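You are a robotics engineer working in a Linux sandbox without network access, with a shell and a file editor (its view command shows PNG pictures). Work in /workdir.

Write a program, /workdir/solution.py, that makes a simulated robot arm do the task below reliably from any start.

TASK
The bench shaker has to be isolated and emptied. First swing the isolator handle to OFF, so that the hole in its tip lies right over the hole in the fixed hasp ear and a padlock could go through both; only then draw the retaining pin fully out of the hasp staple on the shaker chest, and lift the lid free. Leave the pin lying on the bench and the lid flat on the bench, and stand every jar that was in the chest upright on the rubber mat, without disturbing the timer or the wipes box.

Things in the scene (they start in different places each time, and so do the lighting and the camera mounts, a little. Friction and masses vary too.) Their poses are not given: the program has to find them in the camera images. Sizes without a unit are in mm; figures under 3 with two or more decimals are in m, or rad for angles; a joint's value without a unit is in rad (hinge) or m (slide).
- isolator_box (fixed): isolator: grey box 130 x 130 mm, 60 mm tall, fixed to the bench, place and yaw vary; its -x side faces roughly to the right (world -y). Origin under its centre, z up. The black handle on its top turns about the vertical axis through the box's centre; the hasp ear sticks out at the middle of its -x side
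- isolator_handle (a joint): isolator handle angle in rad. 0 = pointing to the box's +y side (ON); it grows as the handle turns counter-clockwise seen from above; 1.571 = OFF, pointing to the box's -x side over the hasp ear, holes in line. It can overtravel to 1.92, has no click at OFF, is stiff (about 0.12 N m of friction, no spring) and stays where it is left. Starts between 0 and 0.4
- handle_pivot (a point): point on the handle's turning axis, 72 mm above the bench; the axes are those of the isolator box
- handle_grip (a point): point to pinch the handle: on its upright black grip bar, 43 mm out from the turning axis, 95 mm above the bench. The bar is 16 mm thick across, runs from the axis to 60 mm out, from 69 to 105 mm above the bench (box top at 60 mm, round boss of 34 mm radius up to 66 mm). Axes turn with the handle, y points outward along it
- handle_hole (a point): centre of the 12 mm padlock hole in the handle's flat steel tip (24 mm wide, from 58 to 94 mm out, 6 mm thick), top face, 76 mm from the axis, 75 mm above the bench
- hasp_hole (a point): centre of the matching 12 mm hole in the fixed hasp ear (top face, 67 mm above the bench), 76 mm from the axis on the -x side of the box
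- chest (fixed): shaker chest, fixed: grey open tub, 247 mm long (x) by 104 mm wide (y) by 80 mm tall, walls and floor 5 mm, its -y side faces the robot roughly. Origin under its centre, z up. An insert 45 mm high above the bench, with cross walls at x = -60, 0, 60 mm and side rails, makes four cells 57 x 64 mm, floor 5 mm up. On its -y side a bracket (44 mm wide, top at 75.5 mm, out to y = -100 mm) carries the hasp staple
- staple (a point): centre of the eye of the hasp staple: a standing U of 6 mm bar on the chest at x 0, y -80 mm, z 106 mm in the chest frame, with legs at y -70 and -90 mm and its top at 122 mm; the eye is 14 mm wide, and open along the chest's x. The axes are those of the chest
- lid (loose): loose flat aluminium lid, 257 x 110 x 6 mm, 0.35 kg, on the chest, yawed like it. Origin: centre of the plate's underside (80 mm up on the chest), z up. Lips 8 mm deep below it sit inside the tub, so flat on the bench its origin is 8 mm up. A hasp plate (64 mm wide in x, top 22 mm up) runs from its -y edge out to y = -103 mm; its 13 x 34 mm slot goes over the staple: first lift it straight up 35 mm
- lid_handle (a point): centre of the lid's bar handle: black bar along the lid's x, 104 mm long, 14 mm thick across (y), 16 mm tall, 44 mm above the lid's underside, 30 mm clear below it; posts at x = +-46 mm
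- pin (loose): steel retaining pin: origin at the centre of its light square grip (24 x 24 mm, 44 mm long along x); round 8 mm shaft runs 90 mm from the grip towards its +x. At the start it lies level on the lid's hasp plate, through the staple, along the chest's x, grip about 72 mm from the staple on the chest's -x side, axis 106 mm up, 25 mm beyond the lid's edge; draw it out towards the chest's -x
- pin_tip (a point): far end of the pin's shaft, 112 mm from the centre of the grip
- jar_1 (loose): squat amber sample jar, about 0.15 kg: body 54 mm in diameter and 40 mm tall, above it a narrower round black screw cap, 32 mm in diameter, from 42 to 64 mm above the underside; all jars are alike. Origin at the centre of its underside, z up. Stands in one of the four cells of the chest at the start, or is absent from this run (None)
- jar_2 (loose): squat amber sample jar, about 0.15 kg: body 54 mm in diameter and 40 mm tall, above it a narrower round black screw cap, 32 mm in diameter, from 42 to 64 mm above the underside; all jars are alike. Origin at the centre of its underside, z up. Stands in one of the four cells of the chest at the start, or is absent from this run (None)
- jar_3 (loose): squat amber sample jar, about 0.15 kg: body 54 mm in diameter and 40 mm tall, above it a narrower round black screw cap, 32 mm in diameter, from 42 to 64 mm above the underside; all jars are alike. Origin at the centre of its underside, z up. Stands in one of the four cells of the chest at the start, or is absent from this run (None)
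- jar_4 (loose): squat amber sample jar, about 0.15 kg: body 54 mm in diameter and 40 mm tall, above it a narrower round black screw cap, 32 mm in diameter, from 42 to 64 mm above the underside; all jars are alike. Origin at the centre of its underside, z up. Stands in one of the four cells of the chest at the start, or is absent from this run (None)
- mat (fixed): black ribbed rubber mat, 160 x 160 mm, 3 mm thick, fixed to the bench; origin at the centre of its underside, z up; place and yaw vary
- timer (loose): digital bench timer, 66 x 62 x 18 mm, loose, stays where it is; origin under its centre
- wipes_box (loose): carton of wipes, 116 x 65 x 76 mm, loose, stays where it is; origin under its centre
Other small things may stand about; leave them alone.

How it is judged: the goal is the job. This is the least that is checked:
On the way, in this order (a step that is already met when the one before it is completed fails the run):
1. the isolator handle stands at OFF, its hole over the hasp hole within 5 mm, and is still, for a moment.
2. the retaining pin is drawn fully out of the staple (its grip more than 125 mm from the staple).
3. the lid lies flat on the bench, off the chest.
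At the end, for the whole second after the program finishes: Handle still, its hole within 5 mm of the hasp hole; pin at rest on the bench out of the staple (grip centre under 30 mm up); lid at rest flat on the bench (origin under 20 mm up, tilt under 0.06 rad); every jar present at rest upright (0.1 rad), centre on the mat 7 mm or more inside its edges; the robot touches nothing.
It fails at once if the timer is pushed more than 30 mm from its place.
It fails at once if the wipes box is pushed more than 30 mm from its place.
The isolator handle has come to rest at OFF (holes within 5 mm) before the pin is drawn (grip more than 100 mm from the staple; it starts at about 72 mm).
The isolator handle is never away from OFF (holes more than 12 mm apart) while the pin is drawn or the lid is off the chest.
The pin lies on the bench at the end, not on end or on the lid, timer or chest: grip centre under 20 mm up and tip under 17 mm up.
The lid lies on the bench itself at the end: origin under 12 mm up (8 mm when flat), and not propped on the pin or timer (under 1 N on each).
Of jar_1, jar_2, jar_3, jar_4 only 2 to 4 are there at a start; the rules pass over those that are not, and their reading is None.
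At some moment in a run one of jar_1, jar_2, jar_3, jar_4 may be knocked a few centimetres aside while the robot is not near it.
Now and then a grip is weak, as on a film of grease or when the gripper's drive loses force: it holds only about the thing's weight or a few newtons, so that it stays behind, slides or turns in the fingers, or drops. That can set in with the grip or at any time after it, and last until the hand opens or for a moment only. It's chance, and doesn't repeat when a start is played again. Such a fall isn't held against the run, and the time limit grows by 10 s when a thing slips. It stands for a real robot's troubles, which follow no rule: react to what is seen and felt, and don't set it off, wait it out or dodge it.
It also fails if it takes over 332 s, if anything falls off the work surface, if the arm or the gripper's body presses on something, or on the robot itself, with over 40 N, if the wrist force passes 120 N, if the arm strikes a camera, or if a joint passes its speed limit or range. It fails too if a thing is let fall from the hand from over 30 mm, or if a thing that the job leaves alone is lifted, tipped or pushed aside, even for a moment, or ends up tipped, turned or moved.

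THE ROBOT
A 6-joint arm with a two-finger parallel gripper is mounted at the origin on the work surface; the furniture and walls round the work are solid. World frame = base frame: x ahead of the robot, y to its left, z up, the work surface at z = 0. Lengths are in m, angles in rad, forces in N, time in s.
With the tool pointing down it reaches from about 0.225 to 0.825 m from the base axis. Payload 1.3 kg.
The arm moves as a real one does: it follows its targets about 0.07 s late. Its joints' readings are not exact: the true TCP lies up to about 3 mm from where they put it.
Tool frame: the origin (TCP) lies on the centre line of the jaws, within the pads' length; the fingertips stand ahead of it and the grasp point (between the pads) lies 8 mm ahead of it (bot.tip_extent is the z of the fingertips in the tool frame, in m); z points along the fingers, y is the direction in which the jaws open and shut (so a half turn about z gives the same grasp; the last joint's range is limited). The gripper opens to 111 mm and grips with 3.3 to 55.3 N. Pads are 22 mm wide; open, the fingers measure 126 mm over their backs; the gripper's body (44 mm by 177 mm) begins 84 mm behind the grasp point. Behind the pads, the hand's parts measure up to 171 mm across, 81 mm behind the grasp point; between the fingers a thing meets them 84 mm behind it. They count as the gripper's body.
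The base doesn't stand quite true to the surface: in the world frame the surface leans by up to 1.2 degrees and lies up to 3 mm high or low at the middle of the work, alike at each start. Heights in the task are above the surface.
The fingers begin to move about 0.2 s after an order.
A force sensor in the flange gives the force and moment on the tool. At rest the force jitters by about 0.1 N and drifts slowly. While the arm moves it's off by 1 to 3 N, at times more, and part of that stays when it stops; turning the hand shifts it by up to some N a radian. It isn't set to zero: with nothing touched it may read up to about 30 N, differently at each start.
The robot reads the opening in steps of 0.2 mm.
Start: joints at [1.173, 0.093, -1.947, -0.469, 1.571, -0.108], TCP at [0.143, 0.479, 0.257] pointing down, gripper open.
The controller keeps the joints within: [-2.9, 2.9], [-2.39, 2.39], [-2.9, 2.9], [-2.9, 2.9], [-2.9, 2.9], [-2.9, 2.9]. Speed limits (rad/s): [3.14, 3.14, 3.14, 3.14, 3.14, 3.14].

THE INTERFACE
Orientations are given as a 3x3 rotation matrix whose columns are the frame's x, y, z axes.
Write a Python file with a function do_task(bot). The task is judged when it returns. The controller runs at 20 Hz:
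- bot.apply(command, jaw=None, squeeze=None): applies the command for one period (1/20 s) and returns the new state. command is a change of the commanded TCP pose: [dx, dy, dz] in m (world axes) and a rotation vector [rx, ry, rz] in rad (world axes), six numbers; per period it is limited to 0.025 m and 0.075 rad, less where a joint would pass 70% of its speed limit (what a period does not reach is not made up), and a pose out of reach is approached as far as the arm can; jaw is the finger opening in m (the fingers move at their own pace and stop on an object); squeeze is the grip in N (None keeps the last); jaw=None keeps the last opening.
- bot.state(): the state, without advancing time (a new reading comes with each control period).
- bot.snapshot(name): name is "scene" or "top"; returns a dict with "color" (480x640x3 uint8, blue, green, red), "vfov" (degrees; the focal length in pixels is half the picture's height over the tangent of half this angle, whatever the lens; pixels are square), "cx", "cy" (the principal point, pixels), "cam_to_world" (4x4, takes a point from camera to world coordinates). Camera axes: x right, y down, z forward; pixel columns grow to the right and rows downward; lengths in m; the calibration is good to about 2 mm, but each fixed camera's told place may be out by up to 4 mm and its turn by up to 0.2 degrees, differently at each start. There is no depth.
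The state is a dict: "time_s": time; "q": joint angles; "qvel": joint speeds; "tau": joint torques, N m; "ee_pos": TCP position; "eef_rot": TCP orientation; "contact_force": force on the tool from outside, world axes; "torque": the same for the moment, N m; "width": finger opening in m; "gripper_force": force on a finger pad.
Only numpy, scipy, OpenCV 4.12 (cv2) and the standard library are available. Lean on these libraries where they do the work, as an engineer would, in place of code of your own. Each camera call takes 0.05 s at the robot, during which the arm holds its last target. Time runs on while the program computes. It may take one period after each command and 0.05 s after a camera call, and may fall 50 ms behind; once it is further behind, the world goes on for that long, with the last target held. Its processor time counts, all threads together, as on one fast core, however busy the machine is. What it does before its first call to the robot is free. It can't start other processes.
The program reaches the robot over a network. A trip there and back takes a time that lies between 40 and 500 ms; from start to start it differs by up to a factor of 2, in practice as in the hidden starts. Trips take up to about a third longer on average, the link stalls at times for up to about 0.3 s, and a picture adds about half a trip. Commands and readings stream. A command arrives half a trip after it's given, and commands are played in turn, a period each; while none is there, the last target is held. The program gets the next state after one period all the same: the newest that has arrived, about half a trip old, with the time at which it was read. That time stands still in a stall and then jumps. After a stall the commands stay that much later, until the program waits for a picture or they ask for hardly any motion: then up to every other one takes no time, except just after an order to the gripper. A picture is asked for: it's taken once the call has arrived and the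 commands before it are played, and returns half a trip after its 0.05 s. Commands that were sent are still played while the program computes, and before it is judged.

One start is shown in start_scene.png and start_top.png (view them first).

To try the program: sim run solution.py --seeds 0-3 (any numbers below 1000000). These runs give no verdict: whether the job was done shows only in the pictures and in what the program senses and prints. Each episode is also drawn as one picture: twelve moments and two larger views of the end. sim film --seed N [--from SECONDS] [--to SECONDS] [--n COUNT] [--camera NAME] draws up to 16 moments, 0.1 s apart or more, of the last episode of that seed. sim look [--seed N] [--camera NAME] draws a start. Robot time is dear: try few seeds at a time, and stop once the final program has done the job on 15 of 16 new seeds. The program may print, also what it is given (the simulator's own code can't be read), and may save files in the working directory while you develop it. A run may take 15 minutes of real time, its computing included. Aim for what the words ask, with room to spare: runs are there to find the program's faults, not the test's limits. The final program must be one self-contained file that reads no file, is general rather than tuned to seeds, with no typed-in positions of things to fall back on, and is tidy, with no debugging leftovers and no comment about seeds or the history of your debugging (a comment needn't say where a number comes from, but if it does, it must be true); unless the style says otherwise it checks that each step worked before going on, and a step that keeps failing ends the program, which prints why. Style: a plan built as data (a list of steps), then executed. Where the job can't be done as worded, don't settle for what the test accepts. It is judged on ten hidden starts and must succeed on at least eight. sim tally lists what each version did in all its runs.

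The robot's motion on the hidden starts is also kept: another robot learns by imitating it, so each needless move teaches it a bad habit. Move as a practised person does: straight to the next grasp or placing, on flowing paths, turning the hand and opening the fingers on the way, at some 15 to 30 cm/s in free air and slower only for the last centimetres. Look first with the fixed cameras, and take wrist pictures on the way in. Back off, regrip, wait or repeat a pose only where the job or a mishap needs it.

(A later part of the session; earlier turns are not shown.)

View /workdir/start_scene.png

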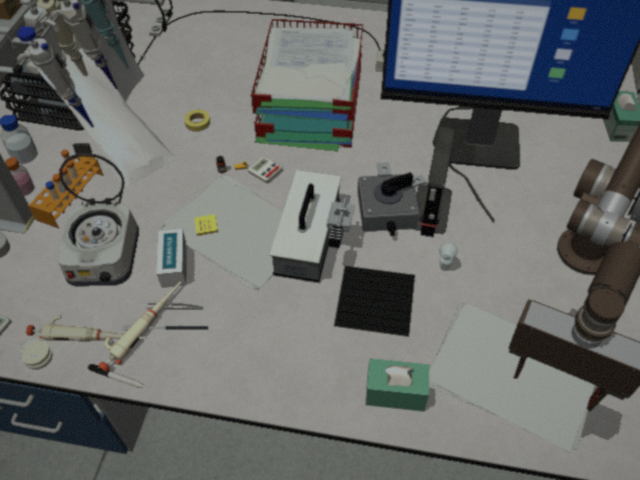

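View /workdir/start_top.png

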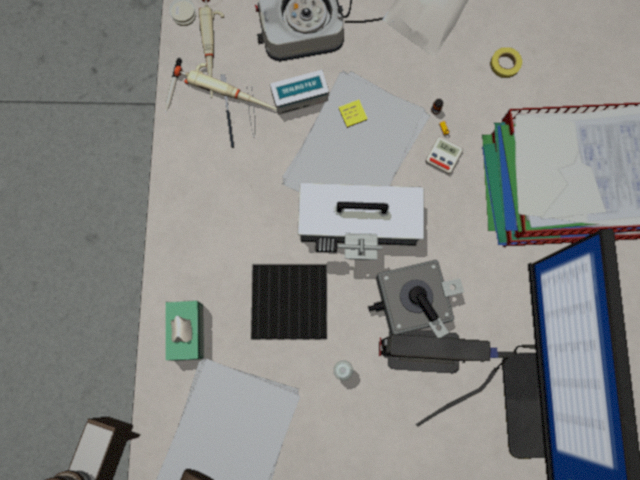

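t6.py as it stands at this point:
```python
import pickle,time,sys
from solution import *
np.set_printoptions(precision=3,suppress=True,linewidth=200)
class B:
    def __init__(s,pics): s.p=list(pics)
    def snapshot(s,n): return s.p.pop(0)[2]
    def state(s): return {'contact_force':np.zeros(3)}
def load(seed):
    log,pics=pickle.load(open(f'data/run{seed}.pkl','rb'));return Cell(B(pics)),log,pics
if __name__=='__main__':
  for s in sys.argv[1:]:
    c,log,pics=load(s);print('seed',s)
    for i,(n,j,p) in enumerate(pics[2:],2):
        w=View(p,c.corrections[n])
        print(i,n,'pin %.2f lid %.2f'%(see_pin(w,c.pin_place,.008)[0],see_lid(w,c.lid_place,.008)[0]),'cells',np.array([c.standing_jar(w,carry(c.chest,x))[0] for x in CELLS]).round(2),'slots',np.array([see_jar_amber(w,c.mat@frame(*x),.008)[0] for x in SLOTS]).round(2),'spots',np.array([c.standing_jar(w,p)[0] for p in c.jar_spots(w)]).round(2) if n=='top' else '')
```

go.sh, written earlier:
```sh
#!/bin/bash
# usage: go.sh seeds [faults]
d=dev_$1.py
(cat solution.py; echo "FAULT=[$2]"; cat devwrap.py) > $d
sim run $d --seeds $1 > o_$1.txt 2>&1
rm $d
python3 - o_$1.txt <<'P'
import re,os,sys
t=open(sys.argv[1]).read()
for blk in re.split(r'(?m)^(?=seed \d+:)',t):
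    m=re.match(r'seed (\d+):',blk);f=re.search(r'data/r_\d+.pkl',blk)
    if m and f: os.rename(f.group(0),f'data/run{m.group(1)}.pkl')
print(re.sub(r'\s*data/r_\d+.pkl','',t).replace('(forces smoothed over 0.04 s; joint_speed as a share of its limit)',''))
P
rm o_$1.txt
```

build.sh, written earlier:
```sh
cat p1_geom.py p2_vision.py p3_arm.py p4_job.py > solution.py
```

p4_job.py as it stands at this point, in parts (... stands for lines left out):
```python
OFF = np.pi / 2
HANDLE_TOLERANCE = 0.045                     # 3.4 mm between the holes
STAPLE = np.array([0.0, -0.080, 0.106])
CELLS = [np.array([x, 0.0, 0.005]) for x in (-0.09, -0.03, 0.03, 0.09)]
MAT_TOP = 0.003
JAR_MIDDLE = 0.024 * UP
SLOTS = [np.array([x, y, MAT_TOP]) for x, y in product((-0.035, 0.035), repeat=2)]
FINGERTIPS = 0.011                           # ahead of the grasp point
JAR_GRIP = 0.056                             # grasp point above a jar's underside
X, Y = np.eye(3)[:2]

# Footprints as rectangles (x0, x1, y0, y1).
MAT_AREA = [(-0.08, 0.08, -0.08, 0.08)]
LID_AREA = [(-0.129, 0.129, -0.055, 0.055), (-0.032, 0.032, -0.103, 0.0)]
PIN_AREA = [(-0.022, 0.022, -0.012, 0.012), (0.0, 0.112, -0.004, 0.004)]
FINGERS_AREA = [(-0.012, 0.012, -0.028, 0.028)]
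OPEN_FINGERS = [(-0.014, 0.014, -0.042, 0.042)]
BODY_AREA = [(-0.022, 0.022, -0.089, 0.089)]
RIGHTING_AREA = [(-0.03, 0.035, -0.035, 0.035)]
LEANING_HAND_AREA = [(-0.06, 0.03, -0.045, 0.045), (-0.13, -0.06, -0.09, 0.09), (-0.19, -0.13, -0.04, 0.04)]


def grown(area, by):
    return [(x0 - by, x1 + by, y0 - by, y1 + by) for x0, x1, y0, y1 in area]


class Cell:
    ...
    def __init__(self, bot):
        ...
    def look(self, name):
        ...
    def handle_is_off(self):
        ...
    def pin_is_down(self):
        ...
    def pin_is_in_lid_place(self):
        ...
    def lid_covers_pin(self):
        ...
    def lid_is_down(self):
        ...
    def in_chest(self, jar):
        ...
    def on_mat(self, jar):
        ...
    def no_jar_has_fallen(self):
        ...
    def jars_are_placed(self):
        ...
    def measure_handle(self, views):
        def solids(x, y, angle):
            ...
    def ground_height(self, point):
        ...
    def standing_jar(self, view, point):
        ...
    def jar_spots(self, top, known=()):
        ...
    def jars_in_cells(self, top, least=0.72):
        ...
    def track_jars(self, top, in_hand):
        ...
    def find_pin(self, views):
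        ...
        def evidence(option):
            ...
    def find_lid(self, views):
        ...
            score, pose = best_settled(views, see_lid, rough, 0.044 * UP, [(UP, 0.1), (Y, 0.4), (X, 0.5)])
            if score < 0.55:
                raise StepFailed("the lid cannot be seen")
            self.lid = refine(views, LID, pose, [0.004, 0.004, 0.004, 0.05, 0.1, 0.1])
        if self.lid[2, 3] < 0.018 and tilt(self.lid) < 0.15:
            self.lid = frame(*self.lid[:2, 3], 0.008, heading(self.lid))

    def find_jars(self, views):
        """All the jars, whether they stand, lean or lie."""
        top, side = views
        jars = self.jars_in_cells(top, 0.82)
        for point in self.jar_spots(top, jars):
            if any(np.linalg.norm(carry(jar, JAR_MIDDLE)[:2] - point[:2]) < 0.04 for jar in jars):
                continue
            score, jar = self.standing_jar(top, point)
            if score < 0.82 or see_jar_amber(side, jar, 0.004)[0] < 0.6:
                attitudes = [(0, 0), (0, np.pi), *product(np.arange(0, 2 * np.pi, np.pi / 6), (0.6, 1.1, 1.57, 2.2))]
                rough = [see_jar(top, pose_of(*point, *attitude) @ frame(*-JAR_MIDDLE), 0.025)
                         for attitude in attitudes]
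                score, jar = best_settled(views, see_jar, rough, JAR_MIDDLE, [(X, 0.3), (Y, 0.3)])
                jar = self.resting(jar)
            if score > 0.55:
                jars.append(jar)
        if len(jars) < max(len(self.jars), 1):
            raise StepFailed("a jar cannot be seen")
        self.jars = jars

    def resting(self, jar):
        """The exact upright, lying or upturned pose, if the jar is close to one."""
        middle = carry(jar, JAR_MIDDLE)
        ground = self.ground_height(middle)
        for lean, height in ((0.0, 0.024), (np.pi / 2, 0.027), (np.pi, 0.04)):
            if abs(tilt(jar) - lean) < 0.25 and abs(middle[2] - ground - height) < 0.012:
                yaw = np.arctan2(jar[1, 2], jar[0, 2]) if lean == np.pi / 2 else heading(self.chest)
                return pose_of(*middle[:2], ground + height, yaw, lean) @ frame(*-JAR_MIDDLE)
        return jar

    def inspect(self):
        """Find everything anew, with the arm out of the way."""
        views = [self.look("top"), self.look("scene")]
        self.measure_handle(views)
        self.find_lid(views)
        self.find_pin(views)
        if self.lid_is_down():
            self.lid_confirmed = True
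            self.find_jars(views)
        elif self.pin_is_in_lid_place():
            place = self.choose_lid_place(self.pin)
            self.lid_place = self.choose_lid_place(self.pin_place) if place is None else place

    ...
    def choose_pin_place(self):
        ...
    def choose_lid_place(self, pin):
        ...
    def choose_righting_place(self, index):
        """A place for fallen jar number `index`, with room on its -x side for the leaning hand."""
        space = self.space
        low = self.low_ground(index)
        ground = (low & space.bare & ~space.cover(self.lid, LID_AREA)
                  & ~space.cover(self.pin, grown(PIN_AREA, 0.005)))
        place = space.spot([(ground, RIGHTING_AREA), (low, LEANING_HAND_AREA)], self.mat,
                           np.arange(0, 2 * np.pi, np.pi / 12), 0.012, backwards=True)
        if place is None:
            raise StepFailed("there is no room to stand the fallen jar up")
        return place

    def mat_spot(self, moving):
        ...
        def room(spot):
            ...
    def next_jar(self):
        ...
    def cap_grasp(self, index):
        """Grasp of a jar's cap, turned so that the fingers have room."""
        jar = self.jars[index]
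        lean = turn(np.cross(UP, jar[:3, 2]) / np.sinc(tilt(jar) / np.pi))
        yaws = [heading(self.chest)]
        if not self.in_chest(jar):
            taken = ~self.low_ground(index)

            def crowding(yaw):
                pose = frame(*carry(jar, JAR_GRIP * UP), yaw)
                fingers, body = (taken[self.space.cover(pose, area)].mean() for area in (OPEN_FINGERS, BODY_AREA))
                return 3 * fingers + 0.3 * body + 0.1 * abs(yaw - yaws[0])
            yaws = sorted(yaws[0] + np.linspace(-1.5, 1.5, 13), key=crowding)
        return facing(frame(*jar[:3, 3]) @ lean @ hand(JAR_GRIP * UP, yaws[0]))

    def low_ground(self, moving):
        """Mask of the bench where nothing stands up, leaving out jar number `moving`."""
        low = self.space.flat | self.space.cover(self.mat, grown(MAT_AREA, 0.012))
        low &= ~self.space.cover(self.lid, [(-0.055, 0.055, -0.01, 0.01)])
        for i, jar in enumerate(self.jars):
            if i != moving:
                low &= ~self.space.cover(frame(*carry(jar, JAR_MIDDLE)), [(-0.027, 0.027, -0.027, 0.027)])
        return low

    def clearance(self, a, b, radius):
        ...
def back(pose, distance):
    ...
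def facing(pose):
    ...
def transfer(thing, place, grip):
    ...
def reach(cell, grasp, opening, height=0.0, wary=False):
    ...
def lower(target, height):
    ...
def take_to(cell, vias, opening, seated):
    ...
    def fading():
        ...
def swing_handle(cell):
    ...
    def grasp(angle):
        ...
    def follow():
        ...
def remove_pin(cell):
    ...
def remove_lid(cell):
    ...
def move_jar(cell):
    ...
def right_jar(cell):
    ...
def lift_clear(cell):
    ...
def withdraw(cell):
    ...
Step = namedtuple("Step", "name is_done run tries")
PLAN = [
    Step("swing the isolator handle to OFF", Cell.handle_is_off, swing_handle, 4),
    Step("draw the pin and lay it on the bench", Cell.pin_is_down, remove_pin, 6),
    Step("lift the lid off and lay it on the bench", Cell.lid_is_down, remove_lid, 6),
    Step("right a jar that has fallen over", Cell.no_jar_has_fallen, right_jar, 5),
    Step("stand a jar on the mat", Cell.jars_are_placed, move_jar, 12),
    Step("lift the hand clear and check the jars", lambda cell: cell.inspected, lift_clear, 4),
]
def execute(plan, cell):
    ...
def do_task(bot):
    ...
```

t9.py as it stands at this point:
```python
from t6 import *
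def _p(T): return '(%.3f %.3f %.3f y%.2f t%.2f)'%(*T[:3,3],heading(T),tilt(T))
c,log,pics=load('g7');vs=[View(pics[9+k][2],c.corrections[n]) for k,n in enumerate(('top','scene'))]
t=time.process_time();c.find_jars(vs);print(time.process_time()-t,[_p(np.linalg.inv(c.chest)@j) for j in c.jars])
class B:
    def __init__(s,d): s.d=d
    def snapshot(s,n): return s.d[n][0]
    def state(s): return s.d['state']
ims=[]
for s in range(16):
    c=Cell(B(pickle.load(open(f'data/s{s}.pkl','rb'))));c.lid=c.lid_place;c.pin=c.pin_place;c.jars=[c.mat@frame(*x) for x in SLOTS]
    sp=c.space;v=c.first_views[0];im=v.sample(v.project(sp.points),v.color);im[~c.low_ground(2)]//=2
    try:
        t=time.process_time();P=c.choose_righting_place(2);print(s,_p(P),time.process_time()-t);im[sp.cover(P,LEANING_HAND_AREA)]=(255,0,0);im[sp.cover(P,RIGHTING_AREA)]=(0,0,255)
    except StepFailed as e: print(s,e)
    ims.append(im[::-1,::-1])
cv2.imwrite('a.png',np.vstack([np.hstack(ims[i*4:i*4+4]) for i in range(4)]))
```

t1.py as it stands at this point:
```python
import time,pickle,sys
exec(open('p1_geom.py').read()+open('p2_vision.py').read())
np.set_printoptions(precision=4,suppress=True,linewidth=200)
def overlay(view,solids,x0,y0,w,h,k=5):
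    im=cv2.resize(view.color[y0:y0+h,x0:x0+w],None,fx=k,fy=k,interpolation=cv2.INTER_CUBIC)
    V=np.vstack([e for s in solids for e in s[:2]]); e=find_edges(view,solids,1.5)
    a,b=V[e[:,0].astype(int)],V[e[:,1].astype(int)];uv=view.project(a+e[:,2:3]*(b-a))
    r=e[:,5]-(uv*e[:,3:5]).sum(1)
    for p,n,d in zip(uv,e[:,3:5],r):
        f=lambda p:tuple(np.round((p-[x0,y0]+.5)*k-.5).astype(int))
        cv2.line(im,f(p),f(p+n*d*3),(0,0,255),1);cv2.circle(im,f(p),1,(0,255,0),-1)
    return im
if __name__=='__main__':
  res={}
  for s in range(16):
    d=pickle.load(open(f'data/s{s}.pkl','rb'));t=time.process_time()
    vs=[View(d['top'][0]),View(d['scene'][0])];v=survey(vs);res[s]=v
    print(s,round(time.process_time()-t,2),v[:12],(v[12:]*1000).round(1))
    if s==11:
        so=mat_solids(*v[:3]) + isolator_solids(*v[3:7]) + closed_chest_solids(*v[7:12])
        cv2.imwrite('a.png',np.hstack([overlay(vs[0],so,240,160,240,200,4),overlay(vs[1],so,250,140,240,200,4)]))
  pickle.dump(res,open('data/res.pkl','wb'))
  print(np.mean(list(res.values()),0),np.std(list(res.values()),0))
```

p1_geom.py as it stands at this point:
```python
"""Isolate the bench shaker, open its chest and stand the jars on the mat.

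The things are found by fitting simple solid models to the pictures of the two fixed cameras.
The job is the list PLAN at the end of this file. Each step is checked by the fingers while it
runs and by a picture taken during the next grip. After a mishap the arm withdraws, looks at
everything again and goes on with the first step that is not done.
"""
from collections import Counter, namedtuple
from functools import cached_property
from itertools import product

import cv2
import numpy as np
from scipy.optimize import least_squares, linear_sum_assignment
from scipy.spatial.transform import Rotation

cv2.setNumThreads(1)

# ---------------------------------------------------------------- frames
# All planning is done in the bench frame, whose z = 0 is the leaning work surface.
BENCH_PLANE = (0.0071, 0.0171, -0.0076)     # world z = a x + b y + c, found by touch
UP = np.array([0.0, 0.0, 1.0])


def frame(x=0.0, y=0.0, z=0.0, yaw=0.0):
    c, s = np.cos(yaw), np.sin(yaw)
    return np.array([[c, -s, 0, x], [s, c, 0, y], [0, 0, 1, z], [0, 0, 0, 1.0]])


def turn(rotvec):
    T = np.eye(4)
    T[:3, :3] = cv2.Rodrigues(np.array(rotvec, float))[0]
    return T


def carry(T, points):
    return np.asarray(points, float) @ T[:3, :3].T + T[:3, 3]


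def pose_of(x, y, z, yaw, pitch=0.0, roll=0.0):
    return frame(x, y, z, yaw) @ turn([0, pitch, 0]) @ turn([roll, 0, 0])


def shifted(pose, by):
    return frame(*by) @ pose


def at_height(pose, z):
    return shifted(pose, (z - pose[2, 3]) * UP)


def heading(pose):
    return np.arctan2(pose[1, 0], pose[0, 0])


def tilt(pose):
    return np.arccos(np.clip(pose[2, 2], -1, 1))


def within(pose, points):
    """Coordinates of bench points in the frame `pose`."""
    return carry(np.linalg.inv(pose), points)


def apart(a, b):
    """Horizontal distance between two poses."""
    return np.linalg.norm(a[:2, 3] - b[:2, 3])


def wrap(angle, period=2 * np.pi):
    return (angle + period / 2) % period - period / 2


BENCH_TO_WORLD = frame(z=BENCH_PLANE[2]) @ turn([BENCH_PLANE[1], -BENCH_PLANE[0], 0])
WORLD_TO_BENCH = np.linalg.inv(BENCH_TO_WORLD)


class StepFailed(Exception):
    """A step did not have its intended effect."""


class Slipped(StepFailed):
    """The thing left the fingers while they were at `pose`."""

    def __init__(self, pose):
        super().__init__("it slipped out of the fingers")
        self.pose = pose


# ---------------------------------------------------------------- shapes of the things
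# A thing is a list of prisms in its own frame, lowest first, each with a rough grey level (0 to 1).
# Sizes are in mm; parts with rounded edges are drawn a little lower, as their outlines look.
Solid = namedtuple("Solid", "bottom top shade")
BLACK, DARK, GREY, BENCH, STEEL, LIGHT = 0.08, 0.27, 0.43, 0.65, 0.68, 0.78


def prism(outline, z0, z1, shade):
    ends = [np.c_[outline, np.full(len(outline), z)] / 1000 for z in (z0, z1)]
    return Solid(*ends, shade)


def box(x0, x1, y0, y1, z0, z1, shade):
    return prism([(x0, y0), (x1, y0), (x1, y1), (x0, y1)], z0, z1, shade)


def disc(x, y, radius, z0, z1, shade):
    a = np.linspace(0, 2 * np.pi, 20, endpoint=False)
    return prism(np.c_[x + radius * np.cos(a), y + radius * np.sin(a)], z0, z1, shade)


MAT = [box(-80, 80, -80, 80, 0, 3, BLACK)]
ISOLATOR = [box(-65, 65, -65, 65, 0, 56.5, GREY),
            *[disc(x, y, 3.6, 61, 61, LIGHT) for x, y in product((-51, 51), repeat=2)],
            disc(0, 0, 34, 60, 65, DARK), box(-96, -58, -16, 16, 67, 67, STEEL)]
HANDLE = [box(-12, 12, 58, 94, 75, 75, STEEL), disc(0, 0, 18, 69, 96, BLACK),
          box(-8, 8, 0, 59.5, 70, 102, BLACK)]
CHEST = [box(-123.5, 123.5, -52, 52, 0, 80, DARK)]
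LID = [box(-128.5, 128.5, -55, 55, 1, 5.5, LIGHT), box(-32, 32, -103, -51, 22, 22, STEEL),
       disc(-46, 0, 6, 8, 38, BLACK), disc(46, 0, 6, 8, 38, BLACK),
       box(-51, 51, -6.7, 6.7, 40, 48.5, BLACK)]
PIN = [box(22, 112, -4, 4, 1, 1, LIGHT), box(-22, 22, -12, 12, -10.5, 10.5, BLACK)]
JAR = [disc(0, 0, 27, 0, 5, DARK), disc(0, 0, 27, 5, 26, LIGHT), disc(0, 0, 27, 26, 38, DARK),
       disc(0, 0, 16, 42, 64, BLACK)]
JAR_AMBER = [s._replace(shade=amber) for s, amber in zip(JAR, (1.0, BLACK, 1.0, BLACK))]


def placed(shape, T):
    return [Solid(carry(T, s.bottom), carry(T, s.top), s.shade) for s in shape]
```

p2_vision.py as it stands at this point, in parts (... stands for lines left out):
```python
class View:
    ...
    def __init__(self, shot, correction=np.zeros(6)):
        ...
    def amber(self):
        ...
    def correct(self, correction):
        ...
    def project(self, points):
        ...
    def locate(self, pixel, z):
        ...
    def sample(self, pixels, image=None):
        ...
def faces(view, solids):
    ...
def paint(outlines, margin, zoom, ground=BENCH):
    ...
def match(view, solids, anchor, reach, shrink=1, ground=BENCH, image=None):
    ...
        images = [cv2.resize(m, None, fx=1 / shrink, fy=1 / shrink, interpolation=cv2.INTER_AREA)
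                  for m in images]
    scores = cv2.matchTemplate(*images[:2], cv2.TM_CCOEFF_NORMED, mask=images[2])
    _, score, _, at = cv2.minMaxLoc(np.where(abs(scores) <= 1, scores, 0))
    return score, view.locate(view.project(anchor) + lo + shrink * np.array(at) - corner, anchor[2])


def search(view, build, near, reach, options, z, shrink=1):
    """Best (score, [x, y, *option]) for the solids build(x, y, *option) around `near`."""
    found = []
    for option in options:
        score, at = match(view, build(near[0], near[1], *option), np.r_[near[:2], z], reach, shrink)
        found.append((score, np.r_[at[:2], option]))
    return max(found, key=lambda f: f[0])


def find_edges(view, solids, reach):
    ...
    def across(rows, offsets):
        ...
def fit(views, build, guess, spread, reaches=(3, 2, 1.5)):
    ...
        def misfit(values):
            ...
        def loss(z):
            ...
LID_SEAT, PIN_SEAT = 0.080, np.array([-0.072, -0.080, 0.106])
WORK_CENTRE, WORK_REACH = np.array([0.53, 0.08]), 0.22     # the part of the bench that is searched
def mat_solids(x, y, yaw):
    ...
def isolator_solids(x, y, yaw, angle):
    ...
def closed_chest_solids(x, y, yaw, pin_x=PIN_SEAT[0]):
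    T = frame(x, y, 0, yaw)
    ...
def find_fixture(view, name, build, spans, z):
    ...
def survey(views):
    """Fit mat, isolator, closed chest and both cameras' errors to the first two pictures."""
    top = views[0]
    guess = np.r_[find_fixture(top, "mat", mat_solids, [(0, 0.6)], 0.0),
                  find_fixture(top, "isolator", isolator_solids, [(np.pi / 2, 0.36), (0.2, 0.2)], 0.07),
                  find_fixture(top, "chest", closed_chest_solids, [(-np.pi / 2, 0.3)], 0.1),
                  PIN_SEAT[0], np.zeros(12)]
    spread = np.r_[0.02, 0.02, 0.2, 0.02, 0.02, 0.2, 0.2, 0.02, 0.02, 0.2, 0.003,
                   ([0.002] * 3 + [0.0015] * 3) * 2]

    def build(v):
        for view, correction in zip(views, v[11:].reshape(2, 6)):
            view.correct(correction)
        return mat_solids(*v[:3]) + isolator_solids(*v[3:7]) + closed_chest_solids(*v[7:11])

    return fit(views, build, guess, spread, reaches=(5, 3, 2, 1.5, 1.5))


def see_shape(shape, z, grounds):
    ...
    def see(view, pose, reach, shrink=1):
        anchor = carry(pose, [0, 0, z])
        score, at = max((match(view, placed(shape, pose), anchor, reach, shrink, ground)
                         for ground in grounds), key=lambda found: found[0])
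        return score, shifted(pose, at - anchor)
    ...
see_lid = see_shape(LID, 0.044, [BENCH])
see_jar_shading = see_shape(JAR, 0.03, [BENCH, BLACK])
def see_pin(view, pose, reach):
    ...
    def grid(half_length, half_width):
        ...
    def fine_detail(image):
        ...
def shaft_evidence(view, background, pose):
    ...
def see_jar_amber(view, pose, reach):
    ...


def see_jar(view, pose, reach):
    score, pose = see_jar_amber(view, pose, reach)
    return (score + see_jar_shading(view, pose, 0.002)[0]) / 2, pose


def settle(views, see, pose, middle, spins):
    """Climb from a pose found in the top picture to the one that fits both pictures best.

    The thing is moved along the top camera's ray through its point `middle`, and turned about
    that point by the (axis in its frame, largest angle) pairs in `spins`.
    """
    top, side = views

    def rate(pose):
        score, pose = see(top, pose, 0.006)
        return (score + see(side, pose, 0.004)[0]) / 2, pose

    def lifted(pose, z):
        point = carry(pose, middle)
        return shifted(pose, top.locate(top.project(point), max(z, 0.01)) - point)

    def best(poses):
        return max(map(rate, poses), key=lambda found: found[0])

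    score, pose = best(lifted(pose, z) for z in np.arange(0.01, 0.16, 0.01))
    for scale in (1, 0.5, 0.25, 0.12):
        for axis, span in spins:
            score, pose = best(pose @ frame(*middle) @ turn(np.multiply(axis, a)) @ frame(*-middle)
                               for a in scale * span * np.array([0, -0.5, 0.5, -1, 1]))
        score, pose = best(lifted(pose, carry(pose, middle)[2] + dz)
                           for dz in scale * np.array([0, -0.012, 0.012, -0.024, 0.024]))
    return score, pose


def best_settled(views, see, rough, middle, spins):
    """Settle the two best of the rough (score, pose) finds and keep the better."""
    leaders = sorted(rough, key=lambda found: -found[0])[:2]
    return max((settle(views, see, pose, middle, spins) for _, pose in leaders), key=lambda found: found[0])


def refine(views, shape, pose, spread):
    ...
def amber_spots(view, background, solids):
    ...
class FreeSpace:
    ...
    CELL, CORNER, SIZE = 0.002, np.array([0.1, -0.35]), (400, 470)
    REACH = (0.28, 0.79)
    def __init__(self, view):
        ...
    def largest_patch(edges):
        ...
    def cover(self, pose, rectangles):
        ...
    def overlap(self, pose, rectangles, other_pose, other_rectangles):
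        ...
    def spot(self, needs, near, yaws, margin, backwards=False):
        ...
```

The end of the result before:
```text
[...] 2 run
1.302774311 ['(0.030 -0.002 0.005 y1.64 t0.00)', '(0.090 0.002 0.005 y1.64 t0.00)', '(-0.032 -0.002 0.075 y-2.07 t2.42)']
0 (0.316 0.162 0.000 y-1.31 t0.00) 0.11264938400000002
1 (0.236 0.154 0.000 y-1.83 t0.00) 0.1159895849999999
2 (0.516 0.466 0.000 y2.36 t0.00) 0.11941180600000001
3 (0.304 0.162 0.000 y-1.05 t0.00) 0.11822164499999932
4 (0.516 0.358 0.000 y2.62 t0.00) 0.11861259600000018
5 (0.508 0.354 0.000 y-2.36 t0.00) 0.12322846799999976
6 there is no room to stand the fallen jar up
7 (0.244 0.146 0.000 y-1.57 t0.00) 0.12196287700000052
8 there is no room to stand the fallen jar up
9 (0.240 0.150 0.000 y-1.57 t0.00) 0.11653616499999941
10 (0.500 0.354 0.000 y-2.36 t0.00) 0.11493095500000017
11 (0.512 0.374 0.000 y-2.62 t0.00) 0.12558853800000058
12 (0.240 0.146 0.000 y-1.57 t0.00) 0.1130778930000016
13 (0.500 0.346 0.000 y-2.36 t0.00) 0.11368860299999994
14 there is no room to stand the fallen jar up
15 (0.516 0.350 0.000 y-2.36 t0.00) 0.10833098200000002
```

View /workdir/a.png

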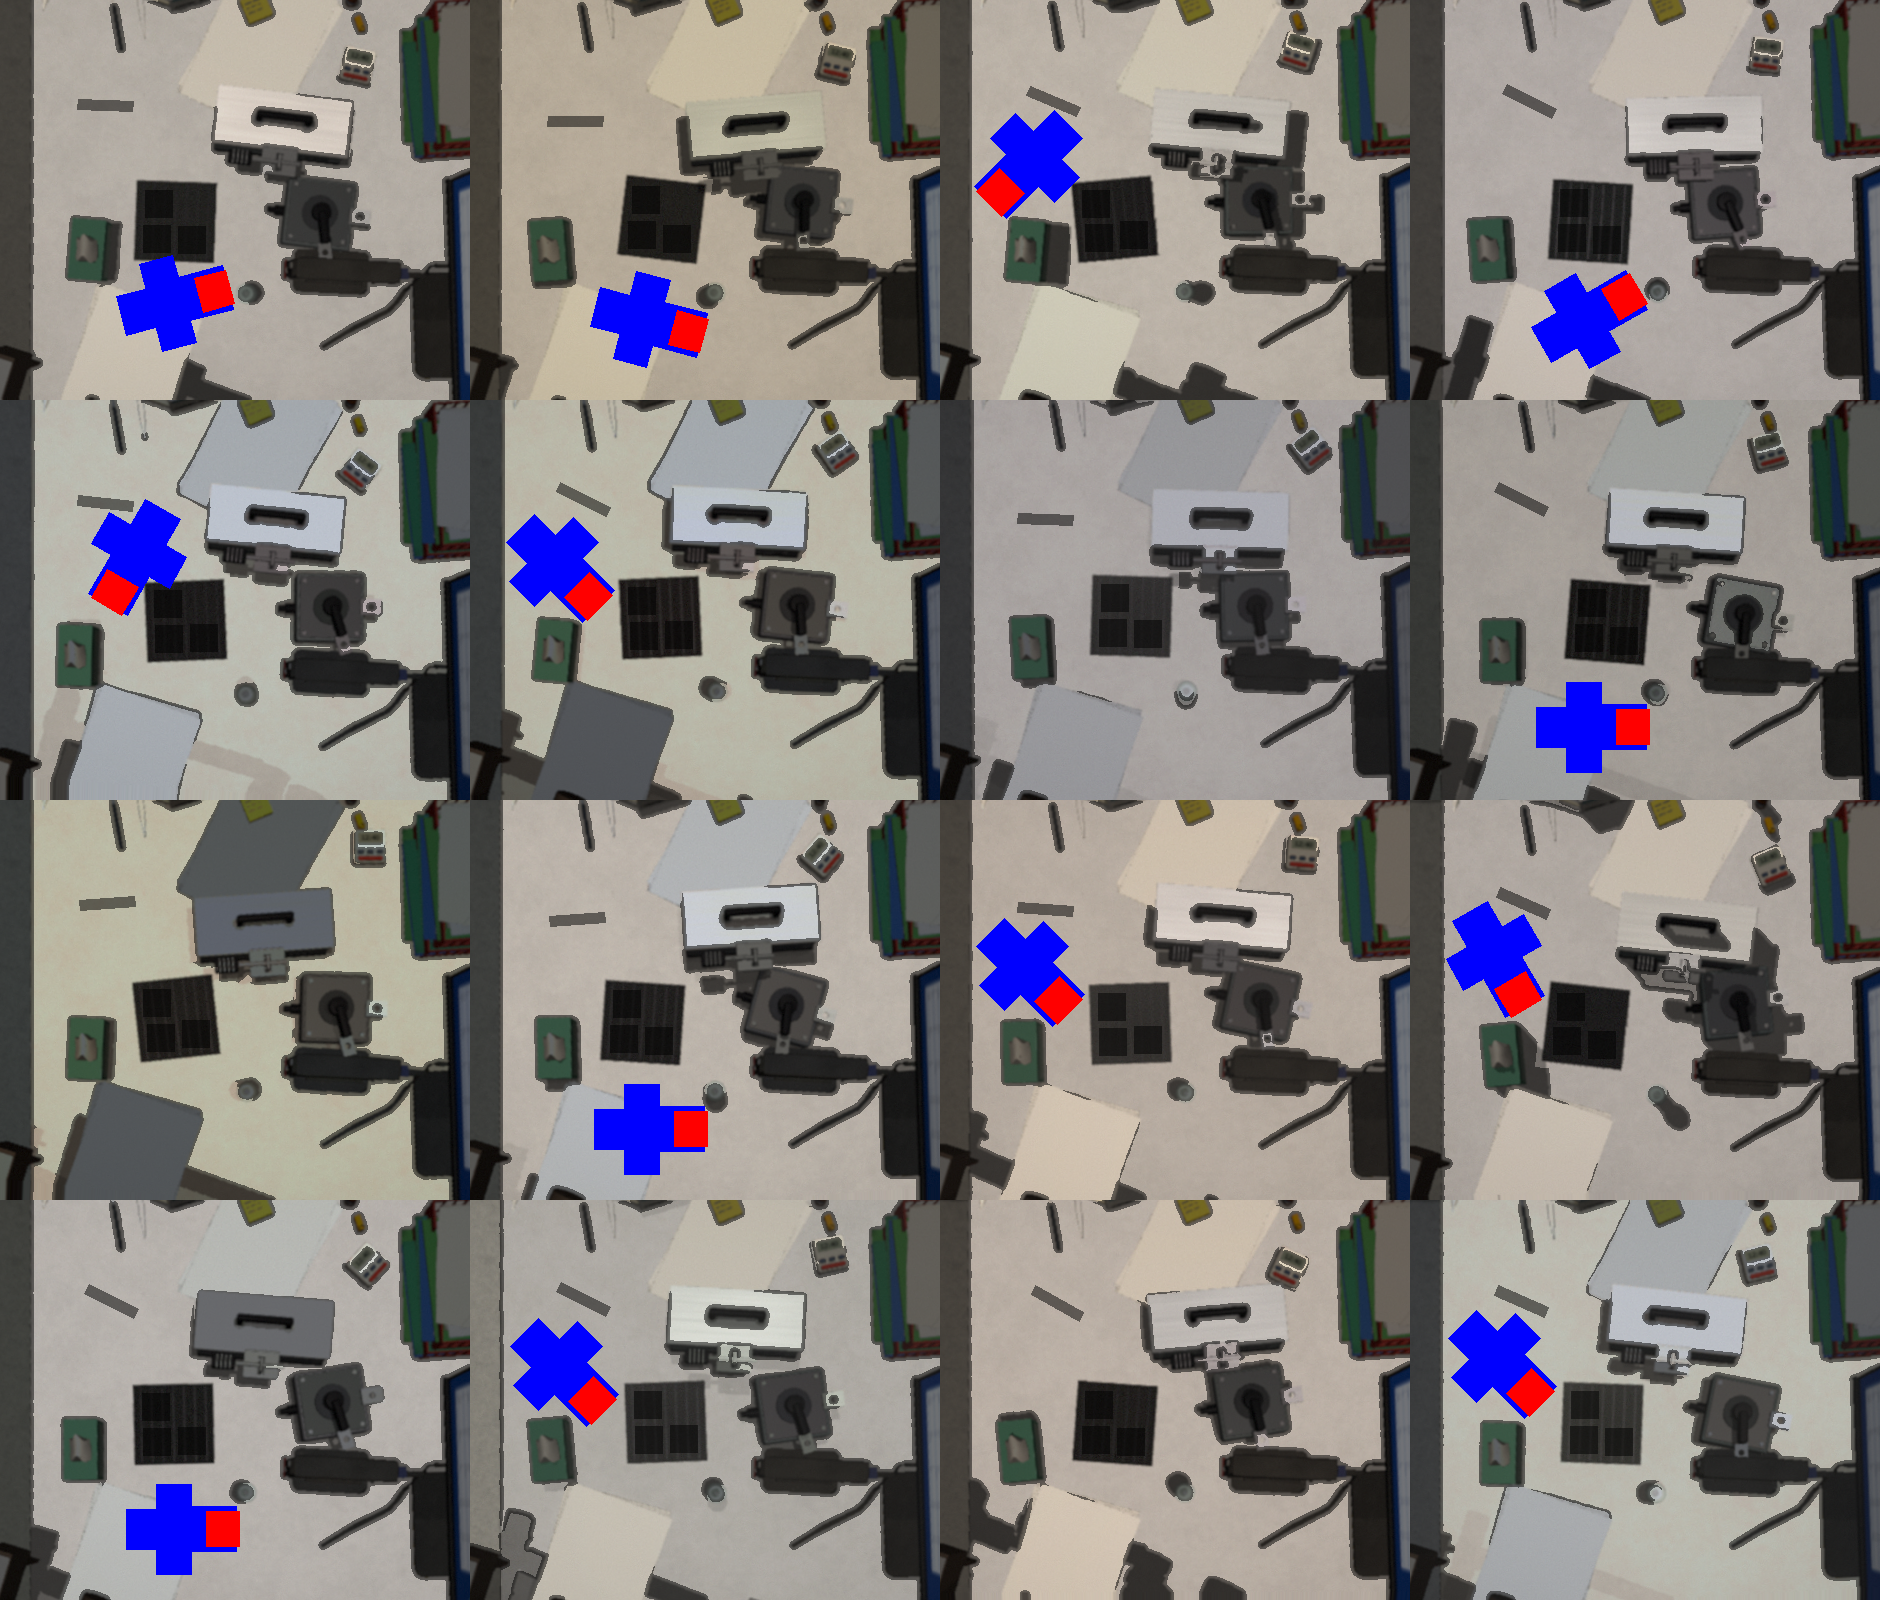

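```bash
cd /workdir; python3 - <<'E'
t=open('p4_job.py').read()
t=t.replace('''        low &= ~self.space.cover(self.lid, [(-0.055, 0.055, -0.01, 0.01)])
''','''        low &= ~self.space.cover(self.chest, grown(LID_AREA, 0.004))
''')
t=t.replace("taken = ~self.low_ground(index)","taken = ~self.low_ground(index) | self.space.cover(self.lid, LID_BAR_AREA)")
t=t.replace("PIN_AREA = [","LID_BAR_AREA = [(-0.055, 0.055, -0.01, 0.01)]\nPIN_AREA = [")
t=t.replace("RIGHTING_AREA = [(-0.03, 0.035, -0.035, 0.035)]\nLEANING_HAND_AREA = [(-0.06, 0.03, -0.045, 0.045), (-0.13, -0.06, -0.09, 0.09), (-0.19, -0.13, -0.04, 0.04)]\n",
"""RIGHTING_AREA = [(-0.028, 0.03, -0.028, 0.028)]
LEANING_HAND_LOW = [(-0.06, 0.02, -0.045, 0.045), (-0.1, -0.06, -0.09, 0.09)]
LEANING_HAND_HIGH = [(-0.14, -0.1, -0.09, 0.09), (-0.18, -0.14, -0.04, 0.04)]
""")
t=t.replace('''[(ground, RIGHTING_AREA), (low, LEANING_HAND_AREA)], self.mat,
                           np.arange(0, 2 * np.pi, np.pi / 12), 0.012, backwards=True)''','''needs, self.pin_place, np.arange(0, 2 * np.pi, np.pi / 12), 0.016, backwards=True)''').replace('''        place = space.spot(needs''','''        needs = [(ground, RIGHTING_AREA), (low & ~space.cover(self.lid, LID_BAR_AREA), LEANING_HAND_LOW),
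                 (low, LEANING_HAND_HIGH)]
        place = space.spot(needs''')
open('p4_job.py','w').write(t)
E
sh build.sh; sed -i 's/LEANING_HAND_AREA/LEANING_HAND_LOW+LEANING_HAND_HIGH/' t9.py; cat > t10.py <<'E'
from t6 import *
c,log,pics=load('g7');vs=[View(pics[9+k][2],c.corrections[n]) for k,n in enumerate(('top','scene'))]
T=c.chest@pose_of(-0.03,0,0.069,0,np.pi);T2=c.chest@pose_of(0.09,0,0.005,0,0)
for J in (T,T2):
  for v in vs: print(see_jar_amber(v,J,.006)[0],see_jar_shading(v,J,.006)[0])
c.find_jars(vs)
for v in vs: print(see_jar_amber(v,c.jars[2],.006)[0],see_jar_shading(v,c.jars[2],.006)[0])
print(c.jar_spots(vs[0],c.jars[:2]),T[:3,3])
c,log,pics=load('3');vs2=[View(pics[7+k][2],c.corrections[n]) for k,n in enumerate(('top','scene'))];c.find_jars(vs2)
c4,log,pics=load('4');v4=View(pics[10][2],c4.corrections['scene'])
ims=[]
for v,J in [(v,T) for v in vs]+[(v4,c4.mat@frame(*SLOTS[3])),(vs2[0],c.jars[1])]:
  col=[]
  for shape,g,img,k in((JAR_AMBER,BLACK,v.amber,255),(JAR,BLACK,v.grey,1)):
    l,cor,sh=paint(faces(v,placed(shape,J)),6,6,g);cor=cor.astype(int);h,w=l.shape
    a=cv2.resize(img[cor[1]:cor[1]+h//6,cor[0]:cor[0]+w//6]*k,(w,h),interpolation=cv2.INTER_CUBIC)
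    col.append(cv2.resize(np.hstack([a,sh[l]*255]),(480,260)))
  ims.append(np.vstack(col))
cv2.imwrite('b.png',np.hstack(ims).clip(0,255).astype(np.uint8))
E
export OMP_NUM_THREADS=1; python3 t9.py; python3 t10.py
```

View /workdir/b.png

```text
1.3782081800000001 ['(0.030 -0.002 0.005 y1.64 t0.00)', '(0.090 0.002 0.005 y1.64 t0.00)', '(-0.032 -0.002 0.075 y-2.07 t2.42)']
0 (0.628 0.210 0.000 y-1.57 t0.00) 0.12308761699999993
1 (0.500 0.346 0.000 y-2.36 t0.00) 0.11992550700000004
2 (0.524 0.382 0.000 y-2.88 t0.00) 0.12017065599999999
3 (0.548 0.406 0.000 y3.14 t0.00) 0.11732203499999994
4 (0.524 0.362 0.000 y-2.88 t0.00) 0.1166411949999997
5 (0.512 0.346 0.000 y3.14 t0.00) 0.11483972399999942
6 (0.616 0.214 0.000 y-1.57 t0.00) 0.11500827400000002
7 (0.512 0.338 0.000 y3.14 t0.00) 0.11471148400000075
8 (0.536 0.426 0.000 y2.88 t0.00) 0.1181343659999996
9 (0.628 0.210 0.000 y-1.57 t0.00) 0.1113421730000006
10 (0.516 0.358 0.000 y-2.62 t0.00) 0.1088146020000007
11 (0.516 0.374 0.000 y-2.88 t0.00) 0.11004718300000071
12 (0.528 0.414 0.000 y3.14 t0.00) 0.11076734200000082
13 (0.504 0.342 0.000 y-2.36 t0.00) 0.11334352299999928
14 (0.544 0.418 0.000 y3.14 t0.00) 0.11449969400000093
15 (0.516 0.354 0.000 y-2.62 t0.00) 0.11165361299999965
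0.9638590216636658 0.4240237772464752
0.8336102366447449 0.26186665892601013
0.8528966903686523 0.4458148181438446
0.7815291285514832 0.3558090627193451
0.9023560881614685 0.42769747972488403
0.825263500213623 0.34929952025413513
[array([0.647, 0.093, 0.035])] [0.638 0.093 0.069]
```

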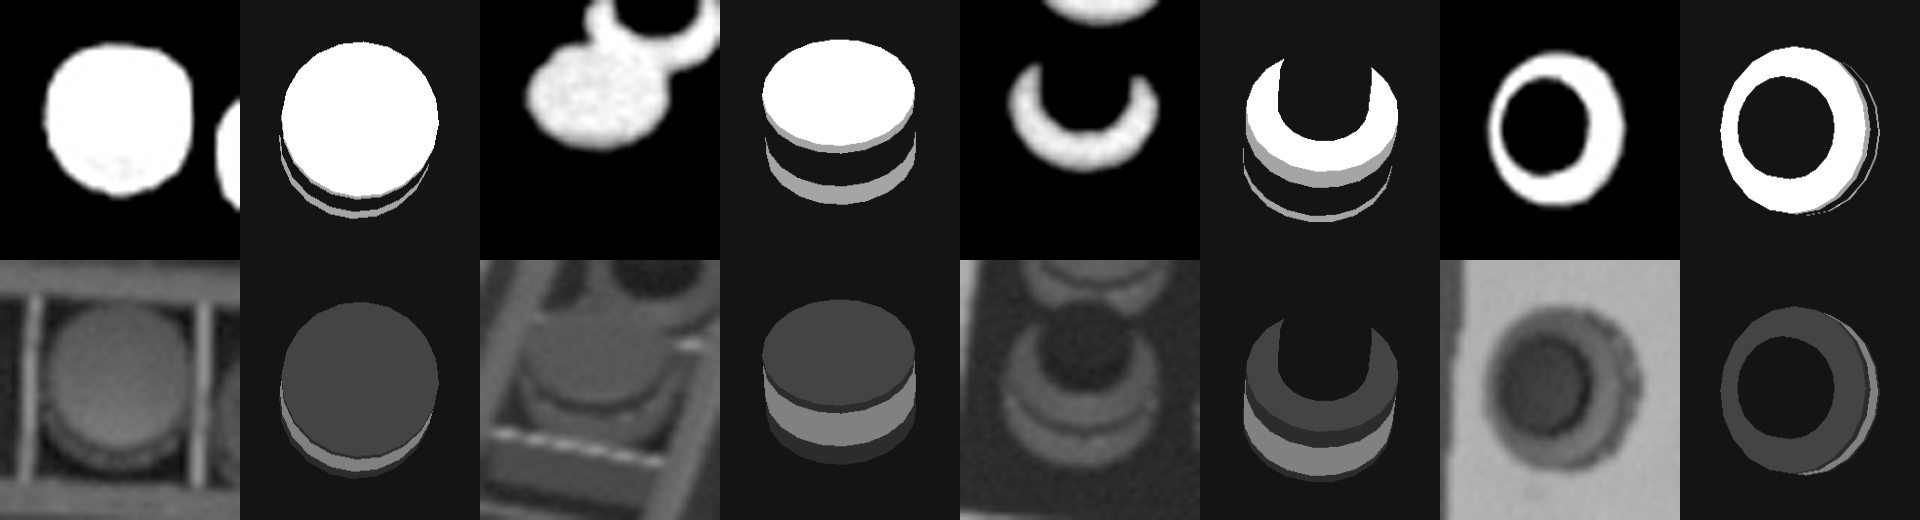

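```bash
cd /workdir; python3 - <<'E'
t=open('p1_geom.py').read()
a=t.index("JAR = [");b=t.index("def placed")
t=t[:a]+'''JAR = [disc(0, 0, 27, 0, 40, GREY), disc(0, 0, 16, 42, 64, BLACK)]
# The jar again, shaded by how amber it is: base, label, shoulder and cap.
JAR_AMBER = [disc(0, 0, 25.5, 0, 3, 1.0), disc(0, 0, 26.5, 3, 27, BLACK), disc(0, 0, 26, 27, 38, 1.0), JAR[1]]


'''+t[b:]
open('p1_geom.py','w').write(t)
t=open('p2_vision.py').read()
t=t.replace("(score + see_jar_shading(view, pose, 0.002)[0]) / 2, pose","0.75 * score + 0.25 * see_jar_shading(view, pose, 0.002)[0], pose")
t=t.replace('''    top, side = views

    def rate(pose):
        score, pose = see(top, pose, 0.006)
        return (score + see(side, pose, 0.004)[0]) / 2, pose

''','''    top = views[0]

''').replace("max(map(rate, poses), key=lambda found: found[0])","best_of(rate(views, see, pose) for pose in poses)")
t=t.replace("def settle(",'''def rate(views, see, pose, reach=0.006):
    """Centre a pose in the top picture and score it in both."""
    score, pose = see(views[0], pose, reach)
    return (score + see(views[1], pose, 0.004)[0]) / 2, pose


def settle(''')
t=t.replace("def search(",'''def best_of(finds):
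    """The (score, result) pair with the highest score."""
    return max(finds, key=lambda found: found[0])


def search(''').replace("return max(found, key=lambda f: f[0])","return best_of(found)")
t=t.replace('''max((match(view, placed(shape, pose), anchor, reach, shrink, ground)
                         for ground in grounds), key=lambda found: found[0])''','''best_of(match(view, placed(shape, pose), anchor, reach, shrink, ground) for ground in grounds)''')
t=t.replace("max((settle(views, see, pose, middle, spins) for _, pose in leaders), key=lambda found: found[0])","best_of(settle(views, see, pose, middle, spins) for _, pose in leaders)")
open('p2_vision.py','w').write(t)
t=open('p4_job.py').read()
a=t.index("    def find_jars");b=t.index("    def inspect")
t=t[:a]+'''    def find_jars(self, views):
        """All the jars, whether they stand, lean or lie."""
        jars = self.jars_in_cells(views[0], 0.82)
        for point in self.jar_spots(views[0], jars):
            if all(np.linalg.norm(carry(jar, JAR_MIDDLE)[:2] - point[:2]) > 0.04 for jar in jars):
                score, jar = self.find_jar(views, point)
                if score > 0.55:
                    jars.append(jar)
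        if len(jars) < max(len(self.jars), 1):
            raise StepFailed("a jar cannot be seen")
        self.jars = jars

    def find_jar(self, views, point):
        """Score and pose of the jar near this point."""
        score, jar = self.standing_jar(views[0], point)
        if score > 0.85 and see_jar_amber(views[1], jar, 0.004)[0] > 0.65:
            return score, jar

        def posed(height, yaw, lean):
            return pose_of(*point[:2], self.ground_height(point) + height, yaw, lean) @ frame(*-JAR_MIDDLE)
        at_rest = [posed(0.024, 0, 0), posed(0.04, 0, np.pi)]
        at_rest += [posed(0.027, yaw, np.pi / 2) for yaw in np.arange(0, 2 * np.pi, np.pi / 18)]
        score, jar = best_of(rate(views, see_jar, pose, 0.025) for pose in at_rest)
        rough = [see_jar(views[0], posed(0.035, yaw, lean), 0.025)
                 for yaw, lean in product(np.arange(0, 2 * np.pi, np.pi / 6), (0.3, 0.8, 1.3, 1.8, 2.4))]
        propped = best_settled(views, see_jar, rough, JAR_MIDDLE, [(X, 0.3), (Y, 0.3)])
        return propped if propped[0] > score + 0.06 else (score, jar)

'''+t[b:]
open('p4_job.py','w').write(t)
E
sh build.sh; cat >> devwrap.py <<'E'
_fj=Cell.find_jar
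def _fj2(s,v,p):
    r=_fj(s,v,p);print('   jar %.2f'%r[0],_p(r[1]));return r
Cell.find_jar=_fj2
E
export OMP_NUM_THREADS=1; python3 t9.py | head -1; python3 t6.py 2 | tail -6;  ./go.sh 7 "(4,0.7)" & ./go.sh 9 "(5,0.8)" & ./go.sh 10 "(4,0.85)" & wait
```

```text
1.6510608039999999 ['(0.032 -0.002 0.005 y1.64 t0.00)', '(0.090 0.002 0.005 y1.64 t0.00)', '(-0.030 -0.001 0.069 y-1.51 t3.14)']
4 top pin 0.69 lid 0.23 cells [0.91 0.91 0.91 0.  ] slots [0.06 0.   0.08 0.06] spots [0.87 0.24 0.14]
5 top pin 0.85 lid 0.76 cells [0.07 0.88 0.88 0.  ] slots [0. 0. 0. 0.] spots [0.38]
6 top pin 0.85 lid 0.76 cells [0.   0.03 0.77 0.  ] slots [0.   0.93 0.   0.  ] spots [0.77 0.95]
7 top pin 0.85 lid 0.76 cells [0.   0.   0.48 0.1 ] slots [0.   0.93 0.   0.94] spots [0.22 0.94 0.94]
8 top pin 0.85 lid 0.75 cells [0. 0. 0. 0.] slots [0.92 0.93 0.   0.94] spots [0.94 0.92 0.94]
9 scene pin 0.77 lid 0.86 cells [0. 0. 0. 0.] slots [0.93 0.94 0.   0.95] spots 
seed 9: stopped at 35.96 s: joint 6 passed its speed limit (35.96 s, 2.34 s of it while the program computed)
  peaks : {'wrist_N': 13.37, 'joint_speed': 1.29}
  printed:
      1.1-7.3 swing_handle off [-3.   1.1]
      handle -0.032 1
      7.3-11.7 remove_pin off [-3.   1.1]
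      11.7-17.5 remove_lid off [-3.   1.1]
      17.5-23.1 move_jar off [-3.   1.1]
      23.1-27.9 move_jar off [-3.   1.1]
    stand a jar on the mat: it slipped out of the fingers
      handle -0.020 2
       jar 0.78 (0.522 0.048 0.027 y-0.52 t1.75)
       jar 0.94 (0.422 0.284 0.003 y0.00 t0.00)
      t=30.1 pin (0.577 0.295 0.012 y-1.51 t0.00) d0.003 lid (0.661 0.375 0.008 y-1.51 t0.00) d0.001 jars [(212, -225, 5, 0.0), (220, -287, 5, 0.0), (81, -191, 27, 1.75), (-34, 39, 3, 0.0)]
      30.1-35.9 right_jar off [-3.   1.1]
seed 9 drawn, picture: /workdir/pics/film_31_9.png
1 run

seed 10: stopped at 53.14 s: the arm or the gripper's body pressed on something with over 40 N (arm forearm on mini_pc_c0) (53.14 s, 4.14 s of it while the program computed)
  peaks : {'wrist_N': 32.63, 'joint_speed': 0.71}
  printed:
      0.9-6.9 swing_handle off [-1.2  0.3]
      handle -0.030 1
      6.9-11.3 remove_pin off [-1.2  0.3]
      11.3-17.2 remove_lid off [-1.2  0.3]
      17.2-21.8 move_jar off [-1.2  0.3]
    stand a jar on the mat: it slipped out of the fingers
      handle -0.027 2
       jar 0.75 (0.598 0.105 0.027 y0.27 t1.77)
      t=24.1 pin (0.588 0.310 0.012 y-1.66 t0.00) d0.000 lid (0.684 0.383 0.008 y-1.56 t0.00) d0.001 jars [(174, -274, 5, 0.0), (142, -109, 27, 1.77)]
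      24.1-32.0 right_jar off [-1.2  0.3]
    right a jar that has fallen over: the hand ran into something
      handle -0.025 2
       jar 0.74 (0.584 0.181 0.028 y0.01 t1.76)
      t=35.8 pin (0.588 0.311 0.012 y-1.66 t0.00) d0.001 lid (0.684 0.383 0.008 y-1.56 t0.00) d0.001 jars [(174, -274, 5, 0.0), (131, -32, 28, 1.76)]
      handle -0.029 2
       jar 0.89 (0.533 0.373 0.000 y0.00 t0.00)
      t=50.1 pin (0.586 0.312 0.012 y-1.66 t0.00) d0.003 lid (0.684 0.383 0.008 y-1.56 t0.00) d0.001 jars [(174, -274, 5, 0.0), (87, 162, 0, 0.0)]
      35.8-50.1 right_jar off [-1.2  0.3]
      50.1-53.0 move_jar off [-1.2  0.3]
seed 10 drawn, picture: /workdir/pics/film_33_10.png
1 run

seed 7: ran (61.33 s, 2.37 s of it while the program computed)
  peaks : {'wrist_N': 51.97, 'joint_speed': 0.59}
  printed:
      1.1-7.6 swing_handle off [-1.3  2.5]
      handle -0.003 1
      7.6-12.2 remove_pin off [-1.3  2.5]
      12.2-18.1 remove_lid off [-1.3  2.5]
      18.1-22.8 move_jar off [-1.3  2.5]
    stand a jar on the mat: it slipped out of the fingers
      handle -0.018 2
       jar 0.69 (0.639 0.111 0.035 y-1.57 t0.96)
      t=25.0 pin (0.579 0.338 0.012 y-1.64 t0.00) d0.003 lid (0.698 0.366 0.008 y-2.04 t0.00) d0.002 jars [(192, -145, 5, 0.0), (196, -205, 5, 0.0), (190, -68, 35, 0.96)]
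      handle -0.021 2
       jar 0.86 (0.501 0.330 0.000 y0.00 t0.00)
      t=39.8 pin (0.578 0.338 0.012 y-1.64 t0.00) d0.002 lid (0.698 0.366 0.008 y-2.04 t0.00) d0.002 jars [(190, -148, 5, 0.0), (196, -205, 5, 0.0), (35, 139, 0, 0.0)]
      25.0-39.8 right_jar off [-1.3  2.5]
      39.8-47.3 move_jar off [-1.3  2.5]
      47.3-53.6 move_jar off [-1.3  2.5]
      53.6-58.3 move_jar off [-1.3  2.5]
      58.3-59.6 lift_clear off [-1.3  2.5]
    done
seed 7 drawn, picture: /workdir/pics/film_32_7.png
1 run
```

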